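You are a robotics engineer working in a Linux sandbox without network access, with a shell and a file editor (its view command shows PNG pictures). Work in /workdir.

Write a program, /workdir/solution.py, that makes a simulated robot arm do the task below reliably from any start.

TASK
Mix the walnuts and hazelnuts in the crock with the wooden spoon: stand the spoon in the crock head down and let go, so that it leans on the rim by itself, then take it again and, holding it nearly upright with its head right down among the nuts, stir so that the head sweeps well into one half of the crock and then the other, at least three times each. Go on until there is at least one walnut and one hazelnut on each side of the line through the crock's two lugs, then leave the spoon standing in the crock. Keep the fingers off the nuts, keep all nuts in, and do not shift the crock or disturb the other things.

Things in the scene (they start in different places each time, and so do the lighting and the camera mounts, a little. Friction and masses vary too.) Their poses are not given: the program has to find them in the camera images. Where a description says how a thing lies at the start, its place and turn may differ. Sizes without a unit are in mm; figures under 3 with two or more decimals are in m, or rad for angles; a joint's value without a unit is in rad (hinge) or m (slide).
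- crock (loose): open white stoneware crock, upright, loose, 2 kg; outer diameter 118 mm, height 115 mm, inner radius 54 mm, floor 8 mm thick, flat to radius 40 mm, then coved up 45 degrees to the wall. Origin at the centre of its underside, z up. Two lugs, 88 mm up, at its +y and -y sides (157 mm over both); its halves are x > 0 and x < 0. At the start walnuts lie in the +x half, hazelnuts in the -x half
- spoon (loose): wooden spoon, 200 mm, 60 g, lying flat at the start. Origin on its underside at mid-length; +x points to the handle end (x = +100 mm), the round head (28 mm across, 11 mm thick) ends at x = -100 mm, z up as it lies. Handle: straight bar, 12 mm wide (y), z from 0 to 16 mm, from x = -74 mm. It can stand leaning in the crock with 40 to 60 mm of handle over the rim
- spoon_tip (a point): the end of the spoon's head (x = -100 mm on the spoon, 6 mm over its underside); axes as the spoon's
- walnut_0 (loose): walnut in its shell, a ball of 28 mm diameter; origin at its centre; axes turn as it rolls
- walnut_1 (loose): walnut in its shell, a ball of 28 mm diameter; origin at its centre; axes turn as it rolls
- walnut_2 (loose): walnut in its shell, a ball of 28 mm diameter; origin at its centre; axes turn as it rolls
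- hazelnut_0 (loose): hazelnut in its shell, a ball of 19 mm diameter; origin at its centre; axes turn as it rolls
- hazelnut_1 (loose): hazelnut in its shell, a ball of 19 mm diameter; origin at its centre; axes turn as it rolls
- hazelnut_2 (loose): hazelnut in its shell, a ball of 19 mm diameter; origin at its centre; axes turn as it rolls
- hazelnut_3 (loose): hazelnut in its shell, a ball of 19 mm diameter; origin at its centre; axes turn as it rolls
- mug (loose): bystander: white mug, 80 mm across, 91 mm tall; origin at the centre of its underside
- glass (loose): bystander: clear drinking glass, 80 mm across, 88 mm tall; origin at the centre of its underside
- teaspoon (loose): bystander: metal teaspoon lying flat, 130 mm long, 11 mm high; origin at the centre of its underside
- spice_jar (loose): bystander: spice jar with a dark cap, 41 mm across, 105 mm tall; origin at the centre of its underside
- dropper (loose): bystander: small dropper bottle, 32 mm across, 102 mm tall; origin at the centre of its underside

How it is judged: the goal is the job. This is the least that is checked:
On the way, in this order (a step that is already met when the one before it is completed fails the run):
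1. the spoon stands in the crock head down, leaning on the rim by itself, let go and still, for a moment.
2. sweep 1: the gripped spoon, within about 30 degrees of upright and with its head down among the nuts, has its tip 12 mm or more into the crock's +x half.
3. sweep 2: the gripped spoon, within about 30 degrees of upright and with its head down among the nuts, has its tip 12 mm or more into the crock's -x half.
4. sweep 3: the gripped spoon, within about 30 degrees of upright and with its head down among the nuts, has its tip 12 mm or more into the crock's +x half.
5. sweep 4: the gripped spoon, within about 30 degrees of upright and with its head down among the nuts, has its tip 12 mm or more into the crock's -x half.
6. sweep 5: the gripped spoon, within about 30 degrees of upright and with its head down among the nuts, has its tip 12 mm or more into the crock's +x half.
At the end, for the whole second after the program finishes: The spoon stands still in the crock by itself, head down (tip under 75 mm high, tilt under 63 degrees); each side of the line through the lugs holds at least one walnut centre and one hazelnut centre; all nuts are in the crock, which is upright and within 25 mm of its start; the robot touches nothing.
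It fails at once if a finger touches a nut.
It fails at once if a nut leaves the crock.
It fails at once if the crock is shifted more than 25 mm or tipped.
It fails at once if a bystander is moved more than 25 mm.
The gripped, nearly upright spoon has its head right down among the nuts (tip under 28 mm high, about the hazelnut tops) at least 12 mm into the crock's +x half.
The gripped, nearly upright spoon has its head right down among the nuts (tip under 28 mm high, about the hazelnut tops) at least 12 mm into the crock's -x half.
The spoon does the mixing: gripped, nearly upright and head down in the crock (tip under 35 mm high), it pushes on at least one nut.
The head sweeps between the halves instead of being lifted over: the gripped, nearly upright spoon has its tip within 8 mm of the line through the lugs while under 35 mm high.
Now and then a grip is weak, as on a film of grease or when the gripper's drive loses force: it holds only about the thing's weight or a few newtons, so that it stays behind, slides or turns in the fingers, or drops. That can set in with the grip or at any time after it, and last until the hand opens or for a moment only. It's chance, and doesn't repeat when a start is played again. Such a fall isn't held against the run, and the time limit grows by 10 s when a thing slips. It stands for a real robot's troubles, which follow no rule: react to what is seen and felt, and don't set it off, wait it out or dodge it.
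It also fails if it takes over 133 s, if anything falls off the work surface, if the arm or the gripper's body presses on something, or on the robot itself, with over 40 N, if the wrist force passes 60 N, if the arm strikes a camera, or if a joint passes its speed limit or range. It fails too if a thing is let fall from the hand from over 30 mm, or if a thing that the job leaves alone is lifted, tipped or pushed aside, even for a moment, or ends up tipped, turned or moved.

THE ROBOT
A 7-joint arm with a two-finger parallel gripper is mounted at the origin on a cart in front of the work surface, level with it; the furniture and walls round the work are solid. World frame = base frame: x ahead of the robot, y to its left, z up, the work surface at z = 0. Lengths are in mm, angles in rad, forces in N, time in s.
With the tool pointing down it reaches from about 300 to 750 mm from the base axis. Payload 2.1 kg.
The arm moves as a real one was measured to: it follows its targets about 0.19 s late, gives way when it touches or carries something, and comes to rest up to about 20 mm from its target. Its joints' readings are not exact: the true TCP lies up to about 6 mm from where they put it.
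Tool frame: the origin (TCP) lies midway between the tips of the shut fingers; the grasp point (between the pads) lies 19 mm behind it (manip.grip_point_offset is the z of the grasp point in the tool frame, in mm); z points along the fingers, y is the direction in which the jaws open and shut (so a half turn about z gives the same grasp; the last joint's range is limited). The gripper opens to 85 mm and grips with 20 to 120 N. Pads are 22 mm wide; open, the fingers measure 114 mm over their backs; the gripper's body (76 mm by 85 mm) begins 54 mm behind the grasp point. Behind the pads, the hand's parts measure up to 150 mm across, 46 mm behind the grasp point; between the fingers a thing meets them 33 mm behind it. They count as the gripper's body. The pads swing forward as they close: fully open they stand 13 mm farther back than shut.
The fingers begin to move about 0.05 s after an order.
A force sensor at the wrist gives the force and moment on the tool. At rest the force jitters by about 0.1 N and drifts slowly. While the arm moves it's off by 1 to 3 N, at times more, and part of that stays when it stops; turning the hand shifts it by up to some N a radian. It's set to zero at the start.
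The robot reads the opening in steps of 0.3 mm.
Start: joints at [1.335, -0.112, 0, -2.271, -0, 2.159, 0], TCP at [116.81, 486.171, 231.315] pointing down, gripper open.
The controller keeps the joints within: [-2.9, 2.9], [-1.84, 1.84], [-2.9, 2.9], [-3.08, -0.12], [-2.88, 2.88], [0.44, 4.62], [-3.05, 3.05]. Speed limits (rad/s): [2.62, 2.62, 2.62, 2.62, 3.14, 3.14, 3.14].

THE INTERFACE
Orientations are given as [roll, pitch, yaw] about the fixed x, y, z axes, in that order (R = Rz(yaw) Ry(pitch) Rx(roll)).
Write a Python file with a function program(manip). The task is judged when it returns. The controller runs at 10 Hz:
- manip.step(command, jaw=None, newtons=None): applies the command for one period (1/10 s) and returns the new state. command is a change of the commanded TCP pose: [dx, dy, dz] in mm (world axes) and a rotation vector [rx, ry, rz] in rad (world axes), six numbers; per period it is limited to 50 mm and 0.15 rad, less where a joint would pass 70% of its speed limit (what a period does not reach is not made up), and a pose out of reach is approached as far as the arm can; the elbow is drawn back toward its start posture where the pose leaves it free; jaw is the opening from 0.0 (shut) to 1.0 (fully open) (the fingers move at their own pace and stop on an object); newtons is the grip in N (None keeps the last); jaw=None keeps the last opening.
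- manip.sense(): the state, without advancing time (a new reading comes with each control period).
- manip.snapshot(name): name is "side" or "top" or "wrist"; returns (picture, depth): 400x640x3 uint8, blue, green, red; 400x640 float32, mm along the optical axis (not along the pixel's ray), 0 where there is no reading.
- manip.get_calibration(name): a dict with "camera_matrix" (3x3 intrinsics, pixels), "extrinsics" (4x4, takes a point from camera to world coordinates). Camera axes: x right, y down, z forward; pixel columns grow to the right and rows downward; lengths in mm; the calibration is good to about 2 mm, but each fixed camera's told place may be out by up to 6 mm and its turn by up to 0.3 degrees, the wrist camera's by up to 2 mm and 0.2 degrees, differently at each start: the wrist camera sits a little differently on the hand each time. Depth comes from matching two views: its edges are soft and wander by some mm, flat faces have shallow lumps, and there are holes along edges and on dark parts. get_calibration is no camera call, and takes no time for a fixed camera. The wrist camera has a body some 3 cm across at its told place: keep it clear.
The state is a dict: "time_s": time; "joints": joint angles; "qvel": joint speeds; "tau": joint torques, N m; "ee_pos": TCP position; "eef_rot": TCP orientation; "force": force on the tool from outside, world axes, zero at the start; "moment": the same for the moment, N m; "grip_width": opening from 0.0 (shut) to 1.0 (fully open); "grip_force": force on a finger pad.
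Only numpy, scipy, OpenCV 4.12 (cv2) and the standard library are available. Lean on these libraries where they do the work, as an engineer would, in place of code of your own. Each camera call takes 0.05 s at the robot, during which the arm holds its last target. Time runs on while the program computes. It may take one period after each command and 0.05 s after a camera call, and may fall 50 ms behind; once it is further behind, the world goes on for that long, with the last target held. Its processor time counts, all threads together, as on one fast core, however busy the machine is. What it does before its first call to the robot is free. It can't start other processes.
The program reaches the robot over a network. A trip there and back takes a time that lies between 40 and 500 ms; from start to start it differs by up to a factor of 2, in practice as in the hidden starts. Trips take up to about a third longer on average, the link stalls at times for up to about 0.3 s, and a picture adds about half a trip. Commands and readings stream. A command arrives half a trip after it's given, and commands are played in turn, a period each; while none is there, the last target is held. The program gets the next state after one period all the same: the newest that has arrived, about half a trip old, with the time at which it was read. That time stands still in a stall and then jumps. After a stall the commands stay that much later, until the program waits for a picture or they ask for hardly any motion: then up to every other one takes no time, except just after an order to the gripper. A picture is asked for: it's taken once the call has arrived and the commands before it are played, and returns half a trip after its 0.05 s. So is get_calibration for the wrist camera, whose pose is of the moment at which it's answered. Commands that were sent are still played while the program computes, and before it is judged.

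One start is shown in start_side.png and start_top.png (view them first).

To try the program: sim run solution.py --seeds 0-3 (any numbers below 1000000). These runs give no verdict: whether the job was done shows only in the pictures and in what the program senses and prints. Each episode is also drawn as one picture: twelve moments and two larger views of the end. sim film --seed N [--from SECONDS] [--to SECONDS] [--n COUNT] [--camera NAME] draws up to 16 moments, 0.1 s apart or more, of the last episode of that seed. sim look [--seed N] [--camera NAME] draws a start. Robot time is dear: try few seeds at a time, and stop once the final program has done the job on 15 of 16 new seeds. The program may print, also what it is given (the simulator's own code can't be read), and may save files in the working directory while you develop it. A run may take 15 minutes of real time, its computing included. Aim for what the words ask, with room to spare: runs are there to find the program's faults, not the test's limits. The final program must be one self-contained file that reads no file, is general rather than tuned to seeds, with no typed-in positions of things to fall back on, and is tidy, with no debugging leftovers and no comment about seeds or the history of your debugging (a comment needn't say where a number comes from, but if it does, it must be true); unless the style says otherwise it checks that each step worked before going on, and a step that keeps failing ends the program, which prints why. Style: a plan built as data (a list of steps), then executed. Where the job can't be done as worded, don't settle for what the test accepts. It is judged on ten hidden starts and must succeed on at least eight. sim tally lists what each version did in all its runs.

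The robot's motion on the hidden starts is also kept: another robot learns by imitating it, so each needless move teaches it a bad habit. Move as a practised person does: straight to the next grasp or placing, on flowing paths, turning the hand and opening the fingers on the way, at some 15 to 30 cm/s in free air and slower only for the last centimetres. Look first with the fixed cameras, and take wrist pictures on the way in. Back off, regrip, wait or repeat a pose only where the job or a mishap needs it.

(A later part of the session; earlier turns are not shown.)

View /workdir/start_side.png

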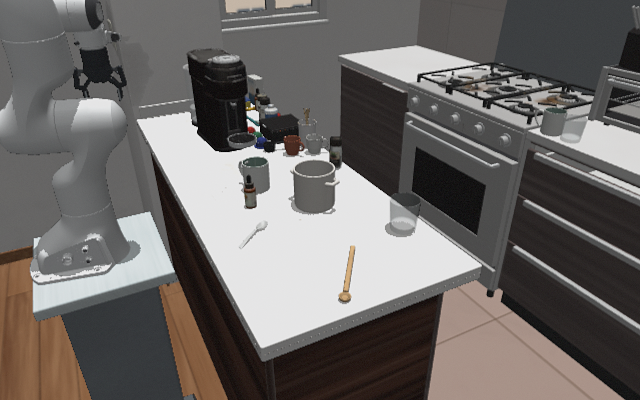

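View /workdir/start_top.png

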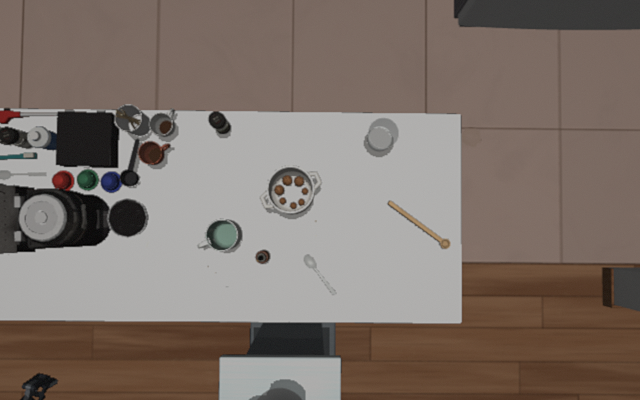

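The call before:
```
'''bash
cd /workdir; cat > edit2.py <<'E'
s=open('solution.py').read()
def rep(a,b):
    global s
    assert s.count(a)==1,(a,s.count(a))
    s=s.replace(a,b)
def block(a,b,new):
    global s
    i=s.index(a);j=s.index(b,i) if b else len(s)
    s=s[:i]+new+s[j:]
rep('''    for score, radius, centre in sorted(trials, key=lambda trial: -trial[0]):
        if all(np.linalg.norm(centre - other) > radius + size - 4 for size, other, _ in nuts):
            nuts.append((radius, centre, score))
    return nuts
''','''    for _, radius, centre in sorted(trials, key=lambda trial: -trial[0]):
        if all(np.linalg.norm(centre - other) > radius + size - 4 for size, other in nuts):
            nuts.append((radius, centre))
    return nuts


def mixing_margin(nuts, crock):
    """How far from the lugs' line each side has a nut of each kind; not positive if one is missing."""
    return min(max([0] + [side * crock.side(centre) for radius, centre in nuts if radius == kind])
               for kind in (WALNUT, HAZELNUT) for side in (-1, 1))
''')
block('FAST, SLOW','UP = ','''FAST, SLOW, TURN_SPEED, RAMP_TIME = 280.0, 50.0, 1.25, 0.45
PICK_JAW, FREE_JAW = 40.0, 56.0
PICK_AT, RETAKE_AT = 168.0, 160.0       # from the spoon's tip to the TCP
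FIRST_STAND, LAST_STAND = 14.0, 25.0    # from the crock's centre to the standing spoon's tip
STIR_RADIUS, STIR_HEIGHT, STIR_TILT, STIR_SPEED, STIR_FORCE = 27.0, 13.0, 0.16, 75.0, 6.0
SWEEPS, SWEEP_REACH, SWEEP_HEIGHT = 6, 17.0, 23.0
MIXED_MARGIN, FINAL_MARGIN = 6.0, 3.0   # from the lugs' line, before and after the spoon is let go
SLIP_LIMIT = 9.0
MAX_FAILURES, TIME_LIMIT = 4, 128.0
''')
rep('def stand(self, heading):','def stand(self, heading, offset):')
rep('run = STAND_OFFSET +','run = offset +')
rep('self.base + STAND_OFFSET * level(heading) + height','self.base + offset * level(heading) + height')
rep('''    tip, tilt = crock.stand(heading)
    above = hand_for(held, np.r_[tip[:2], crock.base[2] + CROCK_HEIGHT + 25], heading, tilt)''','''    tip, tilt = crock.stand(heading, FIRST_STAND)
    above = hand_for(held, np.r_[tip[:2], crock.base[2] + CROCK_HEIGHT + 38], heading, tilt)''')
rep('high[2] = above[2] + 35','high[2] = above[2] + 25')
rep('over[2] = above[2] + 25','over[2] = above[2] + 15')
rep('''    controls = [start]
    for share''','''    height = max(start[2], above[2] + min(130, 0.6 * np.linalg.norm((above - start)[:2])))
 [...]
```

```text
seed 2: ran (33.72 s, 0.61 s of it while the program computed)
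  peaks (forces smoothed over 0.04 s; joint_speed as a share of its limit): {'wrist_N': 7.76, 'joint_speed': 0.38}
  printed:
    [  0.3 s] survey
    [  0.3 s] pick
    [  0.3 s] DBG grasp [ 597.78 -287.92    7.78    2.76    0.45] stand 4.86
    [  8.6 s] DBG grip 8.4 78 N err [ 4.87  2.19 -3.    0.01 -0.02  0.01]
    [  8.6 s] carry
    [ 12.2 s] DBG held [-146.05    0.     75.45] seen [-143.67   -2.05   80.04] [666.23  -0.72   5.81] gf 78
    [ 12.2 s] stand
    [ 13.8 s] DBG let go [ -3.13 -16.03  12.78] 0.48 F [ 0.23 -0.11 -1.27]
    [ 16.2 s] DBG stands [  1.74 -23.96  10.51] 0.58 -1.42 Crock(base=array([671.53,  -1.02,   5.21]), lug_angle=np.float64(-0.4355489455472892), lug_evidence=961)
    [ 16.2 s] retake
    [ 18.3 s] DBG grip 10.8 78 N err [ 2.    1.42 -0.79  0.01 -0.01  0.  ]
    [ 18.3 s] stir
    [ 28.4 s] DBG held [  2.74   0.   160.  ] seen [  6.28   0.52 158.65] [672.03   5.89   3.64] gf 78
    [ 28.4 s] DBG r z F [[14.0, 25.0, 42.0, 45.0], [11.0, 16.0, 22.0, 23.0], [1.0, 2.0, 6.0, 8.0]] [ 8.62 -1.42]
    [ 28.4 s] 6 sweeps so far, nuts mixed by 20 mm
    [ 28.4 s] mix
    [ 28.4 s] leave
    [ 29.8 s] DBG let go [ -1.55 -18.04  10.76] 0.54 F [-0.41  0.65  0.01]
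    [ 31.7 s] DBG stands [ -0.45 -26.77  11.68] 0.60 -1.41 Crock(base=array([672.83,   7.14,   4.44]), lug_angle=np.float64(-0.4108508278383267), lug_evidence=1079)
    [ 31.7 s] the spoon stands in the crock, nuts mixed by 26 mm
    [ 31.7 s] done
    REC d/r_220925879.pkl
seed 3: ran (118.36 s, 2.44 s of it while the program computed)
  peaks (forces smoothed over 0.04 s; joint_speed as a share of its limit): {'wrist_N': 5.41, 'joint_speed': 0.53}
  printed:
    [  0.4 s] survey
    [  0.4 s] pick
    [  0.4 s] DBG grasp [ 435.11 -281.8    10.5     0.07    0.75] stand 1.64
    [  9.2 s] DBG grip 9.5 79 N err [-3.98 -4.96  0.42 -0.01  0.01 -0.01]
    [  9.2 s] carry
    [ 12.8 s] DBG held [-116.76    0.    114.72] seen [-120.36   -3.35  118.17] [ 596.67 -104.92    1.95] gf 78
    [ 12.8 s] stand
    [ 14.4 s] DBG let go [-3.45 14.75 15.58] 0.50 F [-0.41 -0.11 -0.07]
    [ 16.8 s] DBG stands [-4.53 23.83 11.87] 0.58 1.68 Crock(base=array([593.69, -99.73,   2.39]), lug_angle=np.float64(-0.5415100232034205), lug_evidence=898)
    [ 16.8 s] retake
    [ 18.8 s] DBG grip 10.8 78 N err [ 3.44  0.67  1.15  0.   -0.01 -0.  ]
    [ 18.8 s] stir
    [ 28.8 s] DBG held [ -0.89   0.   159.19] seen [  1.73   0.27 159.67] [ 589.92 -108.09    1.83] gf 78
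    [ 28.8 s] DBG r z F [[14.0, 28.0, 40.0, 46.0], [10.0, 13.0, 18.0, 21.0], [0.0, 1.0, 5.0, 7.0]] [ 5.96 -2.59]
    [ 28.8 s] 5 sweeps so far, nuts mixed by 12 mm
    [ 34.4 s] DBG held [  1.73   0.27 159.67] seen [  2.86  -0.26 159.62] [ 592.81 -113.28    2.37] gf 78
    [ 34.4 s] DBG r z F [[21.0, 28.0, 34.0, 35.0], [9.0, 12.0, 15.0, 16.0], [0.0, 1.0, 5.0, 6.0]] [ 4.67 -1.53]
    [ 34.4 s] 9 sweeps so far, nuts mixed by 0 mm
    [ 34.4 s] mix
    [ 37.9 s] DBG held [  2.86  -0.26 159.62] seen [  1.66   0.76 159.78] [ 591.54 -114.93    1.63] gf 78
    [ 37.9 s] DBG r z F [[23.0, 29.0, 35.0, 35.0], [13.0, 14.0, 15.0, 15.0], [2.0, 2.0, 3.0, 3.0]] [ 4.03 -1.69]
    [ 37.9 s] 11 sweeps so far, nuts mixed by 1 mm
    [ 41.3 s] DBG held [  1.66   0.76 159.78] seen [  1.02   0.12 159.55] [ 593.55 -120.86    2.36] gf 78
    [ 41.3 s] DBG r z F [[13.0, 18.0, 40.0, 42.0], [11.0, 13.0, 16.0, 16.0], [0.0, 2.0, 6.0, 6.0]] [ 6.   -1.58]
    [ 41.3 s] 11 sweeps so far, nuts mixed by 0 mm
    [ 44.8 s] DBG held [  1.02   0.12 159.55] seen [  2.67   0.42 159.67] [ 592.12 -122.59    1.74] gf 79
    [ 44.8 s] DBG r z F [[26.0, 30.0, 35.0, 36.0], [13.0, 13.0, 15.0, 15.0], [1.0, 1.0, 3.0, 3.0]] [ 5.18 -1.62]
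    [ 44.8 s] 13 sweeps so far, nuts mixed by 0 mm
    [ 48.1 s] DBG held [  2.67   0.42 159.67] seen [  1.35  -0.06 159.57] [ 593.66 -125.05    2.44] gf 78
    [ 48.1 s] DBG r z F [[22.0, 28.0, 40.0, 40.0], [11.0, 12.0, 15.0, 16.0], [1.0, 2.0, 7.0, 7.0]] [ 4.94 -1.3 ]
    [ 48.1 s] 15 sweeps so far, nuts mixed by 0 mm
    [ 51.6 s] DBG held [  1.35  -0.06 159.57] seen [  2.3    0.41 159.65] [ 592.16 -126.33    1.7 ] gf 79
    [ 51.6 s] DBG r z F [[24.0, 29.0, 34.0, 35.0], [13.0, 14.0, 15.0, 15.0], [0.0, 1.0, 2.0, 2.0]] [ 4.45 -1.61]
    [ 51.6 s] 17 sweeps so far, nuts mixed by 0 mm
    [ 54.9 s] DBG held [  2.3    0.41 159.65] seen [  1.84  -0.21 159.62] [ 593.5  -127.68    2.39] gf 78
    [ 54.9 s] DBG r z F [[22.0, 29.0, 38.0, 39.0], [11.0, 12.0, 15.0, 15.0], [1.0, 2.0, 6.0, 7.0]] [ 4.52 -1.33]
    [ 54.9 s] 19 sweeps so far, nuts mixed by 1 mm
    [ 58.4 s] DBG held [  1.84  -0.21 159.62] seen [  2.13   0.77 159.71] [ 591.98 -128.9     1.75] gf 78
    [ 58.4 s] DBG r z F [[24.0, 29.0, 33.0, 34.0], [13.0, 14.0, 15.0, 15.0], [0.0, 1.0, 2.0, 2.0]] [ 4.23 -1.6 ]
    [ 58.4 s] 21 sweeps so far, nuts mixed by 4 mm
    [ 61.8 s] DBG held [  2.13   0.77 159.71] seen [  1.88  -0.17 159.56] [ 593.12 -129.61    2.46] gf 78
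    [ 61.8 s] DBG r z F [[25.0, 28.0, 34.0, 35.0], [11.0, 12.0, 15.0, 16.0], [1.0, 2.0, 7.0, 7.0]] [ 4.03 -1.25]
    [ 61.8 s] 23 sweeps so far, nuts mixed by 0 mm
    [ 65.3 s] DBG held [  1.88  -0.17 159.56] seen [  1.79   0.18 159.73] [ 591.36 -130.3     1.57] gf 79
    [ 65.3 s] DBG r z F [[16.0, 27.0, 31.0, 31.0], [11.0, 14.0, 15.0, 15.0], [0.0, 1.0, 3.0, 4.0]] [ 5.19 -1.01]
    [ 65.3 s] 25 sweeps so far, nuts mixed by 8 mm
    [ 65.3 s] leave
    [ 66.8 s] DBG let go [-5.13 20.95 10.5 ] 0.56 F [-0.58 -0.94 -0.39]
    [ 68.8 s] DBG stands [-2.37 39.83 11.77] 0.68 1.69 Crock(base=array([ 590.24, -129.46,   -2.42]), lug_angle=np.float64(-0.5568232030588496), lug_evidence=1199)
    [ 68.8 s] 'leave' failed: the nuts are no longer seen to be mixed
    [ 68.8 s] retake
    [ 71.1 s] DBG grip 10.8 78 N err [ 2.74  0.92  0.22  0.   -0.01 -0.01]
    [ 71.1 s] stir
    [ 71.1 s] mix
    [ 74.5 s] DBG held [ -0.5    0.   160.12] seen [ -7.8    0.48 160.67] [ 592.59 -130.35    2.35] gf 78
    [ 74.5 s] DBG r z F [[16.0, 31.0, 39.0, 39.0], [9.0, 11.0, 17.0, 18.0], [1.0, 1.0, 4.0, 4.0]] [ 5.02 -2.05]
    [ 74.5 s] 27 sweeps so far, nuts mixed by 0 mm
    [ 77.9 s] DBG held [ -7.8    0.48 160.67] seen [ -7.13   0.99 160.8 ] [ 591.12 -132.2     1.64] gf 78
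    [ 77.9 s] DBG r z F [[23.0, 29.0, 33.0, 34.0], [12.0, 14.0, 15.0, 15.0], [1.0, 1.0, 3.0, 3.0]] [ 5.13 -1.9 ]
    [ 77.9 s] 29 sweeps so far, nuts mixed by 3 mm
    [ 81.4 s] DBG held [ -7.13   0.99 160.8 ] seen [ -8.23   0.51 160.71] [ 593.13 -134.78    2.39] gf 78
    [ 81.4 s] DBG r z F [[23.0, 25.0, 40.0, 40.0], [11.0, 12.0, 15.0, 15.0], [1.0, 2.0, 6.0, 7.0]] [ 5.34 -1.6 ]
    [ 81.4 s] 31 sweeps so far, nuts mixed by 2 mm
    [ 84.9 s] DBG held [ -8.23   0.51 160.71] seen [ -7.66   0.66 160.7 ] [ 590.85 -136.83    2.01] gf 78
    [ 84.9 s] DBG r z F [[25.0, 31.0, 36.0, 36.0], [13.0, 14.0, 15.0, 15.0], [0.0, 1.0, 1.0, 1.0]] [ 4.78 -1.79]
    [ 84.9 s] 33 sweeps so far, nuts mixed by 0 mm
    [ 88.3 s] DBG held [ -7.66   0.66 160.7 ] seen [ -7.75   0.35 160.67] [ 592.57 -137.82    2.34] gf 78
    [ 88.3 s] DBG r z F [[22.0, 26.0, 38.0, 38.0], [12.0, 13.0, 15.0, 16.0], [1.0, 2.0, 6.0, 6.0]] [ 5.48 -1.62]
    [ 88.3 s] 35 sweeps so far, nuts mixed by 0 mm
    [ 91.8 s] DBG held [ -7.75   0.35 160.67] seen [ -7.07   1.03 160.68] [ 590.86 -139.41    1.59] gf 78
    [ 91.8 s] DBG r z F [[23.0, 29.0, 34.0, 34.0], [14.0, 15.0, 16.0, 16.0], [0.0, 1.0, 3.0, 3.0]] [ 5.35 -1.91]
    [ 91.8 s] 37 sweeps so far, nuts mixed by 0 mm
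    [ 95.3 s] DBG held [ -7.07   1.03 160.68] seen [ -8.06   0.58 160.76] [ 592.33 -142.06    2.54] gf 78
    [ 95.3 s] DBG r z F [[24.0, 26.0, 36.0, 37.0], [11.0, 12.0, 15.0, 15.0], [1.0, 2.0, 7.0, 7.0]] [ 5.01 -1.55]
    [ 95.3 s] 39 sweeps so far, nuts mixed by 0 mm
    [ 98.7 s] DBG held [ -8.06   0.58 160.76] seen [ -7.43   1.01 160.8 ] [ 591.1  -143.63    1.64] gf 78
    [ 98.7 s] DBG r z F [[16.0, 28.0, 33.0, 33.0], [13.0, 14.0, 15.0, 16.0], [1.0, 1.0, 3.0, 3.0]] [ 5.88 -1.54]
    [ 98.7 s] 41 sweeps so far, nuts mixed by 0 mm
    [102.3 s] DBG held [ -7.43   1.01 160.8 ] seen [ -6.91   1.21 160.77] [ 593.17 -147.84    2.16] gf 78
    [102.3 s] DBG r z F [[25.0, 27.0, 33.0, 33.0], [11.0, 12.0, 16.0, 16.0], [1.0, 2.0, 7.0, 7.0]] [ 5.25 -1.29]
    [102.3 s] 43 sweeps so far, nuts mixed by 0 mm
    [105.7 s] DBG held [ -6.91   1.21 160.77] seen [ -8.06   0.9  160.69] [ 592.15 -148.95    1.66] gf 78
    [105.7 s] DBG r z F [[24.0, 30.0, 35.0, 35.0], [14.0, 15.0, 15.0, 16.0], [2.0, 3.0, 4.0, 4.0]] [ 4.73 -1.51]
    [105.7 s] 45 sweeps so far, nuts mixed by 0 mm
    [109.2 s] DBG held [ -8.06   0.9  160.69] seen [ -7.74   0.36 160.75] [ 594.17 -152.77    2.45] gf 78
    [109.2 s] DBG r z F [[24.0, 26.0, 32.0, 34.0], [11.0, 12.0, 15.0, 16.0], [1.0, 2.0, 6.0, 7.0]] [ 4.46 -1.3 ]
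    [109.2 s] 47 sweeps so far, nuts mixed by 0 mm
    [112.6 s] DBG held [ -7.74   0.36 160.75] seen [ -7.7    1.05 160.87] [ 593.21 -153.9     1.71] gf 79
    [112.6 s] DBG r z F [[14.0, 26.0, 30.0, 30.0], [10.0, 14.0, 15.0, 15.0], [1.0, 3.0, 5.0, 6.0]] [ 5.81 -1.01]
    [112.6 s] 49 sweeps so far, nuts mixed by 16 mm
    [112.6 s] leave
    [114.1 s] DBG let go [-7.05 21.43 10.25] 0.55 F [-0.19 -0.95 -0.89]
    [116.3 s] DBG stands [ 0.4  24.84 12.44] 0.59 1.66 Crock(base=array([ 591.9 , -153.  ,   -2.58]), lug_angle=np.float64(-0.5235017345164057), lug_evidence=1264)
    [116.3 s] the spoon stands in the crock, nuts mixed by 5 mm
    [116.3 s] done
    REC d/r_221075989.pkl
seed 4: ran (132.04 s, 2.74 s of it while the program computed)
  peaks (forces smoothed over 0.04 s; joint_speed as a share of its limit): {'wrist_N': 5.54, 'joint_speed': 0.42}
  printed:
    [  0.4 s] survey
    [  0.4 s] pick
    [  0.4 s] DBG grasp [ 558.2  -295.44    9.21    2.1     0.6 ] stand 2.10
    [  9.4 s] DBG grip 8.7 78 N err [ 0.01  0.83 -0.99  0.   -0.   -0.  ]
    [  9.4 s] carry
    [ 12.7 s] DBG held [-138.2    0.    96.8] seen [-138.07    0.46  104.16] [637.53  60.81   2.85] gf 78
    [ 12.7 s] stand
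    [ 14.1 s] DBG let go [-10.7   12.09  12.99] 0.48 F [ 1.84  2.59 -1.81]
    [ 16.5 s] DBG stands [-12.08  18.41  10.04] 0.56 2.10 Crock(base=array([631.33,  64.85,   3.63]), lug_angle=np.float64(1.194894626336688), lug_evidence=889)
    [ 16.5 s] retake
    [ 18.3 s] DBG grip 10.8 78 N err [-0.5  -0.06 -0.09  0.   -0.   -0.01]
    [ 18.3 s] stir
    [ 28.3 s] DBG held [ -0.42   0.   160.19] seen [  1.25   1.14 162.21] [631.35  62.57   1.79] gf 78
    [ 28.3 s] DBG r z F [[17.0, 29.0, 39.0, 41.0], [10.0, 12.0, 18.0, 20.0], [0.0, 1.0, 5.0, 6.0]] [ 3.04 -1.68]
    [ 28.3 s] 5 sweeps so far, nuts mixed by 0 mm
    [ 33.9 s] DBG held [  1.25   1.14 162.21] seen [  1.36   0.28 162.27] [632.31  62.43   2.15] gf 78
    [ 33.9 s] DBG r z F [[18.0, 26.0, 32.0, 33.0], [11.0, 13.0, 15.0, 15.0], [0.0, 2.0, 5.0, 6.0]] [ 5.73 -1.97]
    [ 33.9 s] 10 sweeps so far, nuts mixed by 0 mm
    [ 33.9 s] mix
    [ 37.3 s] DBG held [  1.36   0.28 162.27] seen [  1.05   0.66 162.19] [631.94  62.14   1.72] gf 78
    [ 37.3 s] DBG r z F [[28.0, 32.0, 36.0, 37.0], [12.0, 14.0, 15.0, 16.0], [1.0, 2.0, 4.0, 5.0]] [ 4.02 -1.94]
    [ 37.3 s] 11 sweeps so far, nuts mixed by 0 mm
    [ 40.7 s] DBG held [  1.05   0.66 162.19] seen [  1.93   0.03 162.21] [633.36  61.03   2.21] gf 78
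    [ 40.7 s] DBG r z F [[22.0, 28.0, 30.0, 30.0], [11.0, 12.0, 15.0, 15.0], [0.0, 1.0, 5.0, 7.0]] [ 3.94 -1.69]
    [ 40.7 s] 14 sweeps so far, nuts mixed by 0 mm
    [ 44.0 s] DBG held [  1.93   0.03 162.21] seen [  0.6    1.12 162.26] [633.26  60.59   1.74] gf 78
    [ 44.0 s] DBG r z F [[22.0, 30.0, 32.0, 32.0], [13.0, 14.0, 16.0, 16.0], [2.0, 2.0, 4.0, 4.0]] [ 3.6  -1.84]
    [ 44.0 s] 16 sweeps so far, nuts mixed by 0 mm
    [ 47.4 s] DBG held [  0.6    1.12 162.26] seen [  1.92   0.35 162.18] [634.31  59.77   2.25] gf 78
    [ 47.4 s] DBG r z F [[21.0, 28.0, 30.0, 30.0], [11.0, 12.0, 15.0, 15.0], [0.0, 2.0, 4.0, 6.0]] [ 3.86 -1.68]
    [ 47.4 s] 18 sweeps so far, nuts mixed by 0 mm
    [ 50.8 s] DBG held [  1.92   0.35 162.18] seen [  0.89   1.43 162.25] [634.03  59.31   1.79] gf 78
    [ 50.8 s] DBG r z F [[22.0, 29.0, 31.0, 32.0], [13.0, 14.0, 15.0, 16.0], [2.0, 2.0, 3.0, 3.0]] [ 3.56 -1.82]
    [ 50.8 s] 20 sweeps so far, nuts mixed by 0 mm
    [ 54.1 s] DBG held [  0.89   1.43 162.25] seen [  1.77   0.28 162.22] [634.76  58.97   2.29] gf 78
    [ 54.1 s] DBG r z F [[21.0, 28.0, 30.0, 30.0], [11.0, 12.0, 15.0, 15.0], [0.0, 1.0, 5.0, 6.0]] [ 3.79 -1.65]
    [ 54.1 s] 22 sweeps so far, nuts mixed by 0 mm
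    [ 57.5 s] DBG held [  1.77   0.28 162.22] seen [  1.25   1.3  162.13] [634.51  58.7    1.76] gf 78
    [ 57.5 s] DBG r z F [[22.0, 29.0, 31.0, 32.0], [13.0, 14.0, 16.0, 16.0], [1.0, 2.0, 3.0, 3.0]] [ 3.58 -1.86]
    [ 57.5 s] 24 sweeps so far, nuts mixed by 0 mm
    [ 60.8 s] DBG held [  1.25   1.3  162.13] seen [  1.18   0.24 162.16] [634.77  58.7    2.28] gf 78
    [ 60.8 s] DBG r z F [[21.0, 28.0, 30.0, 30.0], [11.0, 12.0, 15.0, 16.0], [0.0, 1.0, 5.0, 6.0]] [ 3.71 -1.66]
    [ 60.8 s] 26 sweeps so far, nuts mixed by 0 mm
    [ 64.2 s] DBG held [  1.18   0.24 162.16] seen [  0.62   1.42 162.21] [634.5   58.15   1.72] gf 78
    [ 64.2 s] DBG r z F [[22.0, 29.0, 31.0, 32.0], [13.0, 14.0, 15.0, 16.0], [1.0, 1.0, 3.0, 3.0]] [ 3.55 -1.89]
    [ 64.2 s] 28 sweeps so far, nuts mixed by 0 mm
    [ 67.5 s] DBG held [  0.62   1.42 162.21] seen [  1.28   0.14 162.22] [634.93  58.22   2.27] gf 78
    [ 67.5 s] DBG r z F [[22.0, 28.0, 30.0, 30.0], [11.0, 12.0, 15.0, 15.0], [0.0, 1.0, 6.0, 6.0]] [ 3.76 -1.69]
    [ 67.5 s] 30 sweeps so far, nuts mixed by 0 mm
    [ 70.9 s] DBG held [  1.28   0.14 162.22] seen [  1.13   1.41 162.19] [634.67  57.61   1.72] gf 78
    [ 70.9 s] DBG r z F [[22.0, 29.0, 31.0, 32.0], [13.0, 14.0, 16.0, 16.0], [1.0, 1.0, 3.0, 3.0]] [ 3.61 -1.93]
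    [ 70.9 s] 32 sweeps so far, nuts mixed by 0 mm
    [ 74.3 s] DBG held [  1.13   1.41 162.19] seen [  1.35   0.32 162.23] [635.38  57.64   2.3 ] gf 78
    [ 74.3 s] DBG r z F [[22.0, 28.0, 30.0, 31.0], [11.0, 12.0, 15.0, 15.0], [0.0, 2.0, 5.0, 5.0]] [ 3.68 -1.72]
    [ 74.3 s] 34 sweeps so far, nuts mixed by 0 mm
    [ 77.8 s] DBG held [  1.35   0.32 162.23] seen [  1.18   1.41 162.17] [634.58  57.2    1.62] gf 78
    [ 77.8 s] DBG r z F [[23.0, 29.0, 31.0, 34.0], [13.0, 14.0, 15.0, 16.0], [1.0, 1.0, 3.0, 3.0]] [ 3.63 -1.87]
    [ 77.8 s] 35 sweeps so far, nuts mixed by 0 mm
    [ 81.1 s] DBG held [  1.18   1.41 162.17] seen [  0.94   0.02 162.18] [635.25  57.42   2.32] gf 78
    [ 81.1 s] DBG r z F [[22.0, 28.0, 30.0, 30.0], [11.0, 12.0, 15.0, 16.0], [1.0, 1.0, 5.0, 6.0]] [ 3.63 -1.7 ]
    [ 81.1 s] 38 sweeps so far, nuts mixed by 0 mm
    [ 84.5 s] DBG held [  0.94   0.02 162.18] seen [  1.41   1.6  162.13] [635.04  56.71   1.74] gf 78
    [ 84.5 s] DBG r z F [[23.0, 28.0, 30.0, 32.0], [13.0, 14.0, 16.0, 16.0], [1.0, 1.0, 3.0, 3.0]] [ 3.55 -1.96]
    [ 84.5 s] 40 sweeps so far, nuts mixed by 0 mm
    [ 87.8 s] DBG held [  1.41   1.6  162.13] seen [  1.16   0.17 162.18] [635.42  56.87   2.31] gf 78
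    [ 87.8 s] DBG r z F [[22.0, 28.0, 30.0, 30.0], [11.0, 12.0, 15.0, 16.0], [0.0, 1.0, 5.0, 6.0]] [ 3.53 -1.75]
    [ 87.8 s] 42 sweeps so far, nuts mixed by 0 mm
    [ 91.3 s] DBG held [  1.16   0.17 162.18] seen [  1.16   1.55 162.22] [635.16  56.15   1.7 ] gf 78
    [ 91.3 s] DBG r z F [[22.0, 29.0, 31.0, 32.0], [13.0, 14.0, 15.0, 16.0], [1.0, 2.0, 3.0, 3.0]] [ 3.45 -1.98]
    [ 91.3 s] 44 sweeps so far, nuts mixed by 0 mm
    [ 94.6 s] DBG held [  1.16   1.55 162.22] seen [  0.97   0.29 162.19] [635.66  56.23   2.34] gf 78
    [ 94.6 s] DBG r z F [[22.0, 27.0, 30.0, 30.0], [11.0, 12.0, 15.0, 16.0], [1.0, 1.0, 5.0, 5.0]] [ 3.51 -1.77]
    [ 94.6 s] 46 sweeps so far, nuts mixed by 0 mm
    [ 98.0 s] DBG held [  0.97   0.29 162.19] seen [  0.68   1.32 162.16] [635.24  55.85   1.7 ] gf 78
    [ 98.0 s] DBG r z F [[22.0, 29.0, 31.0, 31.0], [14.0, 14.0, 16.0, 16.0], [1.0, 1.0, 3.0, 3.0]] [ 3.52 -2.02]
    [ 98.0 s] 48 sweeps so far, nuts mixed by 0 mm
    [101.4 s] DBG held [  0.68   1.32 162.16] seen [  0.93   0.45 162.21] [635.67  55.81   2.34] gf 78
    [101.4 s] DBG r z F [[23.0, 28.0, 30.0, 30.0], [11.0, 12.0, 15.0, 15.0], [0.0, 1.0, 5.0, 6.0]] [ 3.64 -1.82]
    [101.4 s] 50 sweeps so far, nuts mixed by 0 mm
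    [104.7 s] DBG held [  0.93   0.45 162.21] seen [  1.2    1.35 162.16] [635.32  55.14   1.65] gf 78
    [104.7 s] DBG r z F [[23.0, 29.0, 31.0, 32.0], [13.0, 14.0, 16.0, 16.0], [1.0, 2.0, 3.0, 3.0]] [ 3.57 -2.04]
    [104.7 s] 52 sweeps so far, nuts mixed by 0 mm
    [108.1 s] DBG held [  1.2    1.35 162.16] seen [  1.55  -0.16 162.2 ] [636.06  55.17   2.41] gf 78
    [108.1 s] DBG r z F [[22.0, 28.0, 30.0, 30.0], [11.0, 12.0, 15.0, 15.0], [1.0, 2.0, 5.0, 6.0]] [ 3.53 -1.85]
    [108.1 s] 54 sweeps so far, nuts mixed by 0 mm
    [111.5 s] DBG held [  1.55  -0.16 162.2 ] seen [  1.01   1.45 162.31] [635.81  54.41   1.75] gf 78
    [111.5 s] DBG r z F [[22.0, 29.0, 30.0, 32.0], [14.0, 14.0, 16.0, 16.0], [2.0, 2.0, 3.0, 3.0]] [ 3.45 -2.09]
    [111.5 s] 56 sweeps so far, nuts mixed by 0 mm
    [114.8 s] DBG held [  1.01   1.45 162.31] seen [  1.71   0.56 162.26] [636.2   54.41   2.39] gf 78
    [114.8 s] DBG r z F [[23.0, 28.0, 30.0, 30.0], [11.0, 12.0, 15.0, 15.0], [0.0, 1.0, 5.0, 6.0]] [ 3.49 -1.88]
    [114.8 s] 58 sweeps so far, nuts mixed by 0 mm
    [118.3 s] DBG held [  1.71   0.56 162.26] seen [  1.4    0.83 162.11] [636.22  53.83   1.63] gf 78
    [118.3 s] DBG r z F [[18.0, 25.0, 30.0, 31.0], [14.0, 15.0, 16.0, 16.0], [1.0, 3.0, 5.0, 6.0]] [ 4.64 -2.36]
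    [118.3 s] 60 sweeps so far, nuts mixed by 0 mm
    [118.3 s] no time is left for more stirring
    [118.3 s] leave
    [119.8 s] DBG let go [-16.38  18.71   9.78] 0.55 F [ 1.88  1.45 -0.26]
    [121.7 s] DBG stands [-24.04  35.89  11.74] 0.69 2.18 Crock(base=array([635.69,  52.9 ,  -1.28]), lug_angle=np.float64(1.047050759379319), lug_evidence=1059)
    [121.7 s] 'leave' failed: the nuts are no longer seen to be mixed
    [121.7 s] retake
    [123.6 s] DBG grip 10.8 78 N err [-1.69 -0.12 -3.83 -0.01 -0.    0.  ]
    [123.6 s] stir
    [123.6 s] mix
    [123.6 s] no time is left for more stirring
    [123.6 s] leave
    [125.3 s] DBG let go [-8.96 24.03 15.74] 0.58 F [ 1.72  1.5  -0.29]
    [127.5 s] DBG stands [-17.1   40.15  11.49] 0.69 2.11 Crock(base=array([634.71,  52.48,   1.26]), lug_angle=np.float64(1.047050759379319), lug_evidence=1059)
    [127.5 s] 'leave' failed: the nuts are no longer seen to be mixed
    [127.5 s] retake
    [130.1 s] DBG grip 10.8 78 N err [-1.16  3.19 -2.2  -0.01  0.01  0.01]
    [130.1 s] stopped before 'stir': out of time
    REC d/r_221111033.pkl
seed 5: ran (130.43 s, 3.03 s of it while the program computed)
  peaks (forces smoothed over 0.04 s; joint_speed as a share of its limit): {'wrist_N': 5.28, 'joint_speed': 0.51}
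  printed:
    [  0.3 s] survey
    [  0.3 s] pick
    [  0.3 s] DBG grasp [ 353.74 -306.87    9.21    0.2     0.6 ] stand 1.77
    [  8.2 s] DBG grip 9.2 79 N err [-0.05 -0.86  0.28 -0.01  0.    0.  ]
    [  8.2 s] carry
    [ 11.8 s] DBG held [-137.44    0.     96.25] seen [-142.91   -1.44  101.43] [661.74  62.62   4.69] gf 78
    [ 11.8 s] stand
    [ 13.0 s] DBG let go [-9.63 17.78 14.71] 0.51 F [ 0.62 -0.67 -1.19]
    [ 15.3 s] DBG stands [-2.6  43.49 10.69] 0.69 1.71 Crock(base=array([654.72,  68.88,   4.21]), lug_angle=np.float64(-0.5257556540465549), lug_evidence=867)
    [ 15.3 s] retake
    [ 17.2 s] DBG grip 10.8 78 N err [ 0.22  0.53 -0.52 -0.   -0.01 -0.01]
    [ 17.2 s] stir
    [ 27.3 s] DBG held [  0.76   0.   160.69] seen [  2.18   0.54 160.41] [653.53  63.67   3.08] gf 78
    [ 27.3 s] DBG r z F [[12.0, 27.0, 41.0, 44.0], [11.0, 14.0, 22.0, 24.0], [1.0, 2.0, 6.0, 7.0]] [ 5.75 -1.5 ]
    [ 27.3 s] 7 sweeps so far, nuts mixed by 0 mm
    [ 27.3 s] mix
    [ 30.6 s] DBG held [  2.18   0.54 160.41] seen [  2.13  -0.44 160.44] [657.67  57.07   3.88] gf 78
    [ 30.6 s] DBG r z F [[21.0, 30.0, 45.0, 45.0], [9.0, 12.0, 15.0, 15.0], [0.0, 1.0, 3.0, 4.0]] [ 4.59 -0.93]
    [ 30.6 s] 9 sweeps so far, nuts mixed by 0 mm
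    [ 33.8 s] DBG held [  2.13  -0.44 160.44] seen [  2.2    0.68 160.53] [656.84  55.85   3.09] gf 78
    [ 33.8 s] DBG r z F [[25.0, 31.0, 35.0, 36.0], [14.0, 14.0, 16.0, 16.0], [1.0, 1.0, 2.0, 2.0]] [ 3.72 -1.14]
    [ 33.8 s] 11 sweeps so far, nuts mixed by 0 mm
    [ 37.1 s] DBG held [  2.2    0.68 160.53] seen [  2.76  -0.39 160.43] [657.83  53.6    3.48] gf 78
    [ 37.1 s] DBG r z F [[20.0, 28.0, 34.0, 35.0], [12.0, 13.0, 15.0, 15.0], [0.0, 2.0, 4.0, 5.0]] [ 3.72 -0.99]
    [ 37.1 s] 13 sweeps so far, nuts mixed by 0 mm
    [ 40.4 s] DBG held [  2.76  -0.39 160.43] seen [  1.45   0.3  160.48] [657.21  52.37   3.08] gf 79
    [ 40.4 s] DBG r z F [[23.0, 28.0, 35.0, 35.0], [13.0, 14.0, 16.0, 16.0], [1.0, 2.0, 3.0, 4.0]] [ 3.76 -1.02]
    [ 40.4 s] 15 sweeps so far, nuts mixed by 0 mm
    [ 43.6 s] DBG held [  1.45   0.3  160.48] seen [  1.83   0.04 160.6 ] [659.39  48.85   3.72] gf 78
    [ 43.6 s] DBG r z F [[24.0, 29.0, 40.0, 41.0], [10.0, 12.0, 14.0, 14.0], [0.0, 1.0, 4.0, 4.0]] [ 2.97 -0.73]
    [ 43.6 s] 17 sweeps so far, nuts mixed by 0 mm
    [ 46.9 s] DBG held [  1.83   0.04 160.6 ] seen [  1.83   0.68 160.5 ] [658.85  48.27   3.02] gf 79
    [ 46.9 s] DBG r z F [[22.0, 29.0, 33.0, 33.0], [14.0, 15.0, 16.0, 16.0], [0.0, 1.0, 2.0, 2.0]] [ 3.14 -1.07]
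    [ 46.9 s] 19 sweeps so far, nuts mixed by 0 mm
    [ 50.1 s] DBG held [  1.83   0.68 160.5 ] seen [  2.91  -0.28 160.55] [660.65  46.28   3.5 ] gf 78
    [ 50.1 s] DBG r z F [[24.0, 27.0, 30.0, 30.0], [11.0, 12.0, 15.0, 15.0], [1.0, 2.0, 4.0, 4.0]] [ 3.36 -0.91]
    [ 50.1 s] 21 sweeps so far, nuts mixed by 0 mm
    [ 53.4 s] DBG held [  2.91  -0.28 160.55] seen [  2.65   0.31 160.56] [659.83  45.33   3.11] gf 79
    [ 53.4 s] DBG r z F [[22.0, 29.0, 33.0, 33.0], [13.0, 15.0, 15.0, 16.0], [2.0, 2.0, 3.0, 3.0]] [ 3.57 -1.13]
    [ 53.4 s] 23 sweeps so far, nuts mixed by 5 mm
    [ 56.7 s] DBG held [  2.65   0.31 160.56] seen [  1.94  -0.38 160.48] [661.07  44.     3.77] gf 78
    [ 56.7 s] DBG r z F [[24.0, 29.0, 39.0, 40.0], [11.0, 12.0, 15.0, 15.0], [0.0, 1.0, 4.0, 4.0]] [ 2.97 -0.82]
    [ 56.7 s] 25 sweeps so far, nuts mixed by 0 mm
    [ 59.9 s] DBG held [  1.94  -0.38 160.48] seen [  2.1    0.22 160.38] [660.35  43.14   2.94] gf 79
    [ 59.9 s] DBG r z F [[23.0, 28.0, 32.0, 32.0], [13.0, 15.0, 16.0, 16.0], [0.0, 1.0, 2.0, 2.0]] [ 3.35 -1.08]
    [ 59.9 s] 27 sweeps so far, nuts mixed by 0 mm
    [ 63.2 s] DBG held [  2.1    0.22 160.38] seen [  1.32  -0.22 160.51] [661.73  41.11   3.73] gf 78
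    [ 63.2 s] DBG r z F [[20.0, 29.0, 40.0, 41.0], [11.0, 12.0, 14.0, 14.0], [0.0, 1.0, 3.0, 4.0]] [ 3.39 -0.91]
    [ 63.2 s] 29 sweeps so far, nuts mixed by 0 mm
    [ 66.5 s] DBG held [  1.32  -0.22 160.51] seen [  2.32   0.54 160.64] [660.99  39.49   3.02] gf 79
    [ 66.5 s] DBG r z F [[22.0, 29.0, 33.0, 33.0], [12.0, 15.0, 15.0, 16.0], [0.0, 1.0, 2.0, 2.0]] [ 3.58 -1.15]
    [ 66.5 s] 31 sweeps so far, nuts mixed by 0 mm
    [ 69.7 s] DBG held [  2.32   0.54 160.64] seen [  2.35  -0.12 160.4 ] [662.75  37.29   3.73] gf 78
    [ 69.7 s] DBG r z F [[24.0, 29.0, 37.0, 38.0], [11.0, 13.0, 14.0, 14.0], [0.0, 1.0, 4.0, 5.0]] [ 3.07 -0.94]
    [ 69.7 s] 33 sweeps so far, nuts mixed by 0 mm
    [ 73.0 s] DBG held [  2.35  -0.12 160.4 ] seen [  1.89   0.63 160.36] [661.55  36.18   2.88] gf 79
    [ 73.0 s] DBG r z F [[21.0, 30.0, 35.0, 35.0], [14.0, 15.0, 16.0, 17.0], [0.0, 1.0, 2.0, 2.0]] [ 2.95 -1.15]
    [ 73.0 s] 35 sweeps so far, nuts mixed by 0 mm
    [ 76.2 s] DBG held [  1.89   0.63 160.36] seen [  1.96  -0.18 160.47] [663.54  33.15   3.69] gf 79
    [ 76.2 s] DBG r z F [[22.0, 29.0, 39.0, 40.0], [10.0, 12.0, 14.0, 14.0], [0.0, 1.0, 4.0, 4.0]] [ 2.82 -0.93]
    [ 76.2 s] 37 sweeps so far, nuts mixed by 0 mm
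    [ 79.6 s] DBG held [  1.96  -0.18 160.47] seen [  2.15  -0.04 160.48] [662.48  31.16   3.07] gf 79
    [ 79.6 s] DBG r z F [[19.0, 29.0, 34.0, 34.0], [14.0, 15.0, 16.0, 16.0], [0.0, 1.0, 3.0, 3.0]] [ 3.33 -1.55]
    [ 79.6 s] 39 sweeps so far, nuts mixed by 0 mm
    [ 82.8 s] DBG held [  2.15  -0.04 160.48] seen [  2.    -0.01 160.49] [664.38  28.77   3.71] gf 78
    [ 82.8 s] DBG r z F [[22.0, 28.0, 38.0, 39.0], [12.0, 13.0, 14.0, 14.0], [0.0, 1.0, 5.0, 5.0]] [ 3.64 -1.57]
    [ 82.8 s] 41 sweeps so far, nuts mixed by 0 mm
    [ 86.1 s] DBG held [  2.    -0.01 160.49] seen [  1.44   0.37 160.56] [664.04  26.53   2.91] gf 79
    [ 86.1 s] DBG r z F [[17.0, 27.0, 35.0, 35.0], [14.0, 15.0, 16.0, 17.0], [0.0, 1.0, 4.0, 4.0]] [ 4.69 -2.18]
    [ 86.1 s] 43 sweeps so far, nuts mixed by 5 mm
    [ 89.4 s] DBG held [  1.44   0.37 160.56] seen [  3.02  -0.29 160.48] [667.3   22.07   3.69] gf 79
    [ 89.4 s] DBG r z F [[22.0, 27.0, 34.0, 35.0], [11.0, 12.0, 14.0, 14.0], [1.0, 2.0, 4.0, 4.0]] [ 4.56 -2.01]
    [ 89.4 s] 45 sweeps so far, nuts mixed by 0 mm
    [ 92.6 s] DBG held [  3.02  -0.29 160.48] seen [  2.07   0.52 160.48] [666.43  19.37   3.12] gf 79
    [ 92.6 s] DBG r z F [[25.0, 33.0, 37.0, 38.0], [12.0, 14.0, 16.0, 16.0], [2.0, 3.0, 3.0, 4.0]] [ 3.05 -1.9 ]
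    [ 92.6 s] 47 sweeps so far, nuts mixed by 0 mm
    [ 96.0 s] DBG held [  2.07   0.52 160.48] seen [  3.21  -0.14 160.52] [668.85  16.67   3.69] gf 79
    [ 96.0 s] DBG r z F [[26.0, 28.0, 35.0, 36.0], [10.0, 11.0, 14.0, 14.0], [0.0, 2.0, 4.0, 4.0]] [ 2.1  -1.47]
    [ 96.0 s] 49 sweeps so far, nuts mixed by 0 mm
    [ 99.2 s] DBG held [  3.21  -0.14 160.52] seen [  1.98   0.51 160.51] [667.75  14.72   3.03] gf 79
    [ 99.2 s] DBG r z F [[20.0, 27.0, 34.0, 34.0], [13.0, 14.0, 16.0, 16.0], [2.0, 2.0, 4.0, 4.0]] [ 2.76 -1.45]
    [ 99.2 s] 51 sweeps so far, nuts mixed by 0 mm
    [102.5 s] DBG held [  1.98   0.51 160.51] seen [  2.35  -0.52 160.47] [669.78  12.61   3.7 ] gf 79
    [102.5 s] DBG r z F [[25.0, 29.0, 37.0, 38.0], [11.0, 12.0, 14.0, 14.0], [0.0, 0.0, 4.0, 4.0]] [ 2.07 -1.22]
    [102.5 s] 53 sweeps so far, nuts mixed by 0 mm
    [105.7 s] DBG held [  2.35  -0.52 160.47] seen [  3.52   0.49 160.5 ] [668.92  11.26   2.98] gf 79
    [105.7 s] DBG r z F [[20.0, 29.0, 32.0, 32.0], [14.0, 14.0, 16.0, 16.0], [0.0, 1.0, 3.0, 3.0]] [ 2.57 -1.57]
    [105.7 s] 55 sweeps so far, nuts mixed by 5 mm
    [109.0 s] DBG held [  3.52   0.49 160.5 ] seen [  2.66  -0.29 160.4 ] [670.76   9.36   3.67] gf 79
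    [109.0 s] DBG r z F [[22.0, 28.0, 36.0, 37.0], [11.0, 13.0, 14.0, 14.0], [2.0, 3.0, 6.0, 7.0]] [ 2.56 -1.42]
    [109.0 s] 57 sweeps so far, nuts mixed by 0 mm
    [112.2 s] DBG held [  2.66  -0.29 160.4 ] seen [  2.11   0.28 160.46] [669.88   8.45   2.94] gf 79
    [112.2 s] DBG r z F [[22.0, 31.0, 35.0, 35.0], [13.0, 15.0, 16.0, 16.0], [0.0, 1.0, 1.0, 2.0]] [ 2.28 -1.7 ]
    [112.2 s] 59 sweeps so far, nuts mixed by 0 mm
    [115.5 s] DBG held [  2.11   0.28 160.46] seen [  2.37  -0.04 160.47] [671.92   5.24   3.78] gf 79
    [115.5 s] DBG r z F [[20.0, 29.0, 38.0, 38.0], [10.0, 12.0, 13.0, 14.0], [0.0, 1.0, 3.0, 4.0]] [ 2.18 -1.43]
    [115.5 s] 61 sweeps so far, nuts mixed by 0 mm
    [118.8 s] DBG held [  2.37  -0.04 160.47] seen [  2.34   0.31 160.52] [671.04   3.98   2.91] gf 79
    [118.8 s] DBG r z F [[19.0, 30.0, 34.0, 34.0], [14.0, 15.0, 16.0, 16.0], [0.0, 1.0, 3.0, 3.0]] [ 2.48 -1.89]
    [118.8 s] 63 sweeps so far, nuts mixed by 0 mm
    [118.8 s] no time is left for more stirring
    [118.8 s] leave
    [120.2 s] DBG let go [-9.83 20.96 10.23] 0.55 F [ 0.93 -2.99 -1.2 ]
    [122.0 s] DBG stands [-9.65 42.22 11.3 ] 0.69 1.75 Crock(base=array([670.41,   2.79,   0.03]), lug_angle=np.float64(-0.5257556540465549), lug_evidence=867)
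    [122.0 s] 'leave' failed: the nuts are no longer seen to be mixed
    [122.0 s] retake
    [123.8 s] DBG grip 10.8 78 N err [-1.85 -0.01  1.11 -0.   -0.01 -0.01]
    [123.8 s] stir
    [123.8 s] mix
    [123.8 s] no time is left for more stirring
    [123.8 s] leave
    [125.0 s] DBG let go [ 0.67 28.43 18.  ] 0.59 F [ 1.16 -2.79 -1.19]
    [126.8 s] DBG stands [-3.02 43.46 11.32] 0.69 1.67 Crock(base=array([670.32,   1.74,   0.92]), lug_angle=np.float64(-0.5257556540465549), lug_evidence=867)
    [126.8 s] 'leave' failed: the nuts are no longer seen to be mixed
    [126.8 s] retake
    [128.6 s] DBG grip 10.8 78 N err [-2.34 -2.75 -0.36  0.01 -0.01 -0.01]
    [128.6 s] stopped before 'stir': out of time
    REC d/r_221109835.pkl
seed 2 drawn, picture: /workdir/pics/film_16_2.png
seed 3 drawn, picture: /workdir/pics/film_16_3.png
seed 4 drawn, picture: /workdir/pics/film_16_4.png
seed 5 drawn, picture: /workdir/pics/film_16_5.png
4 run
```

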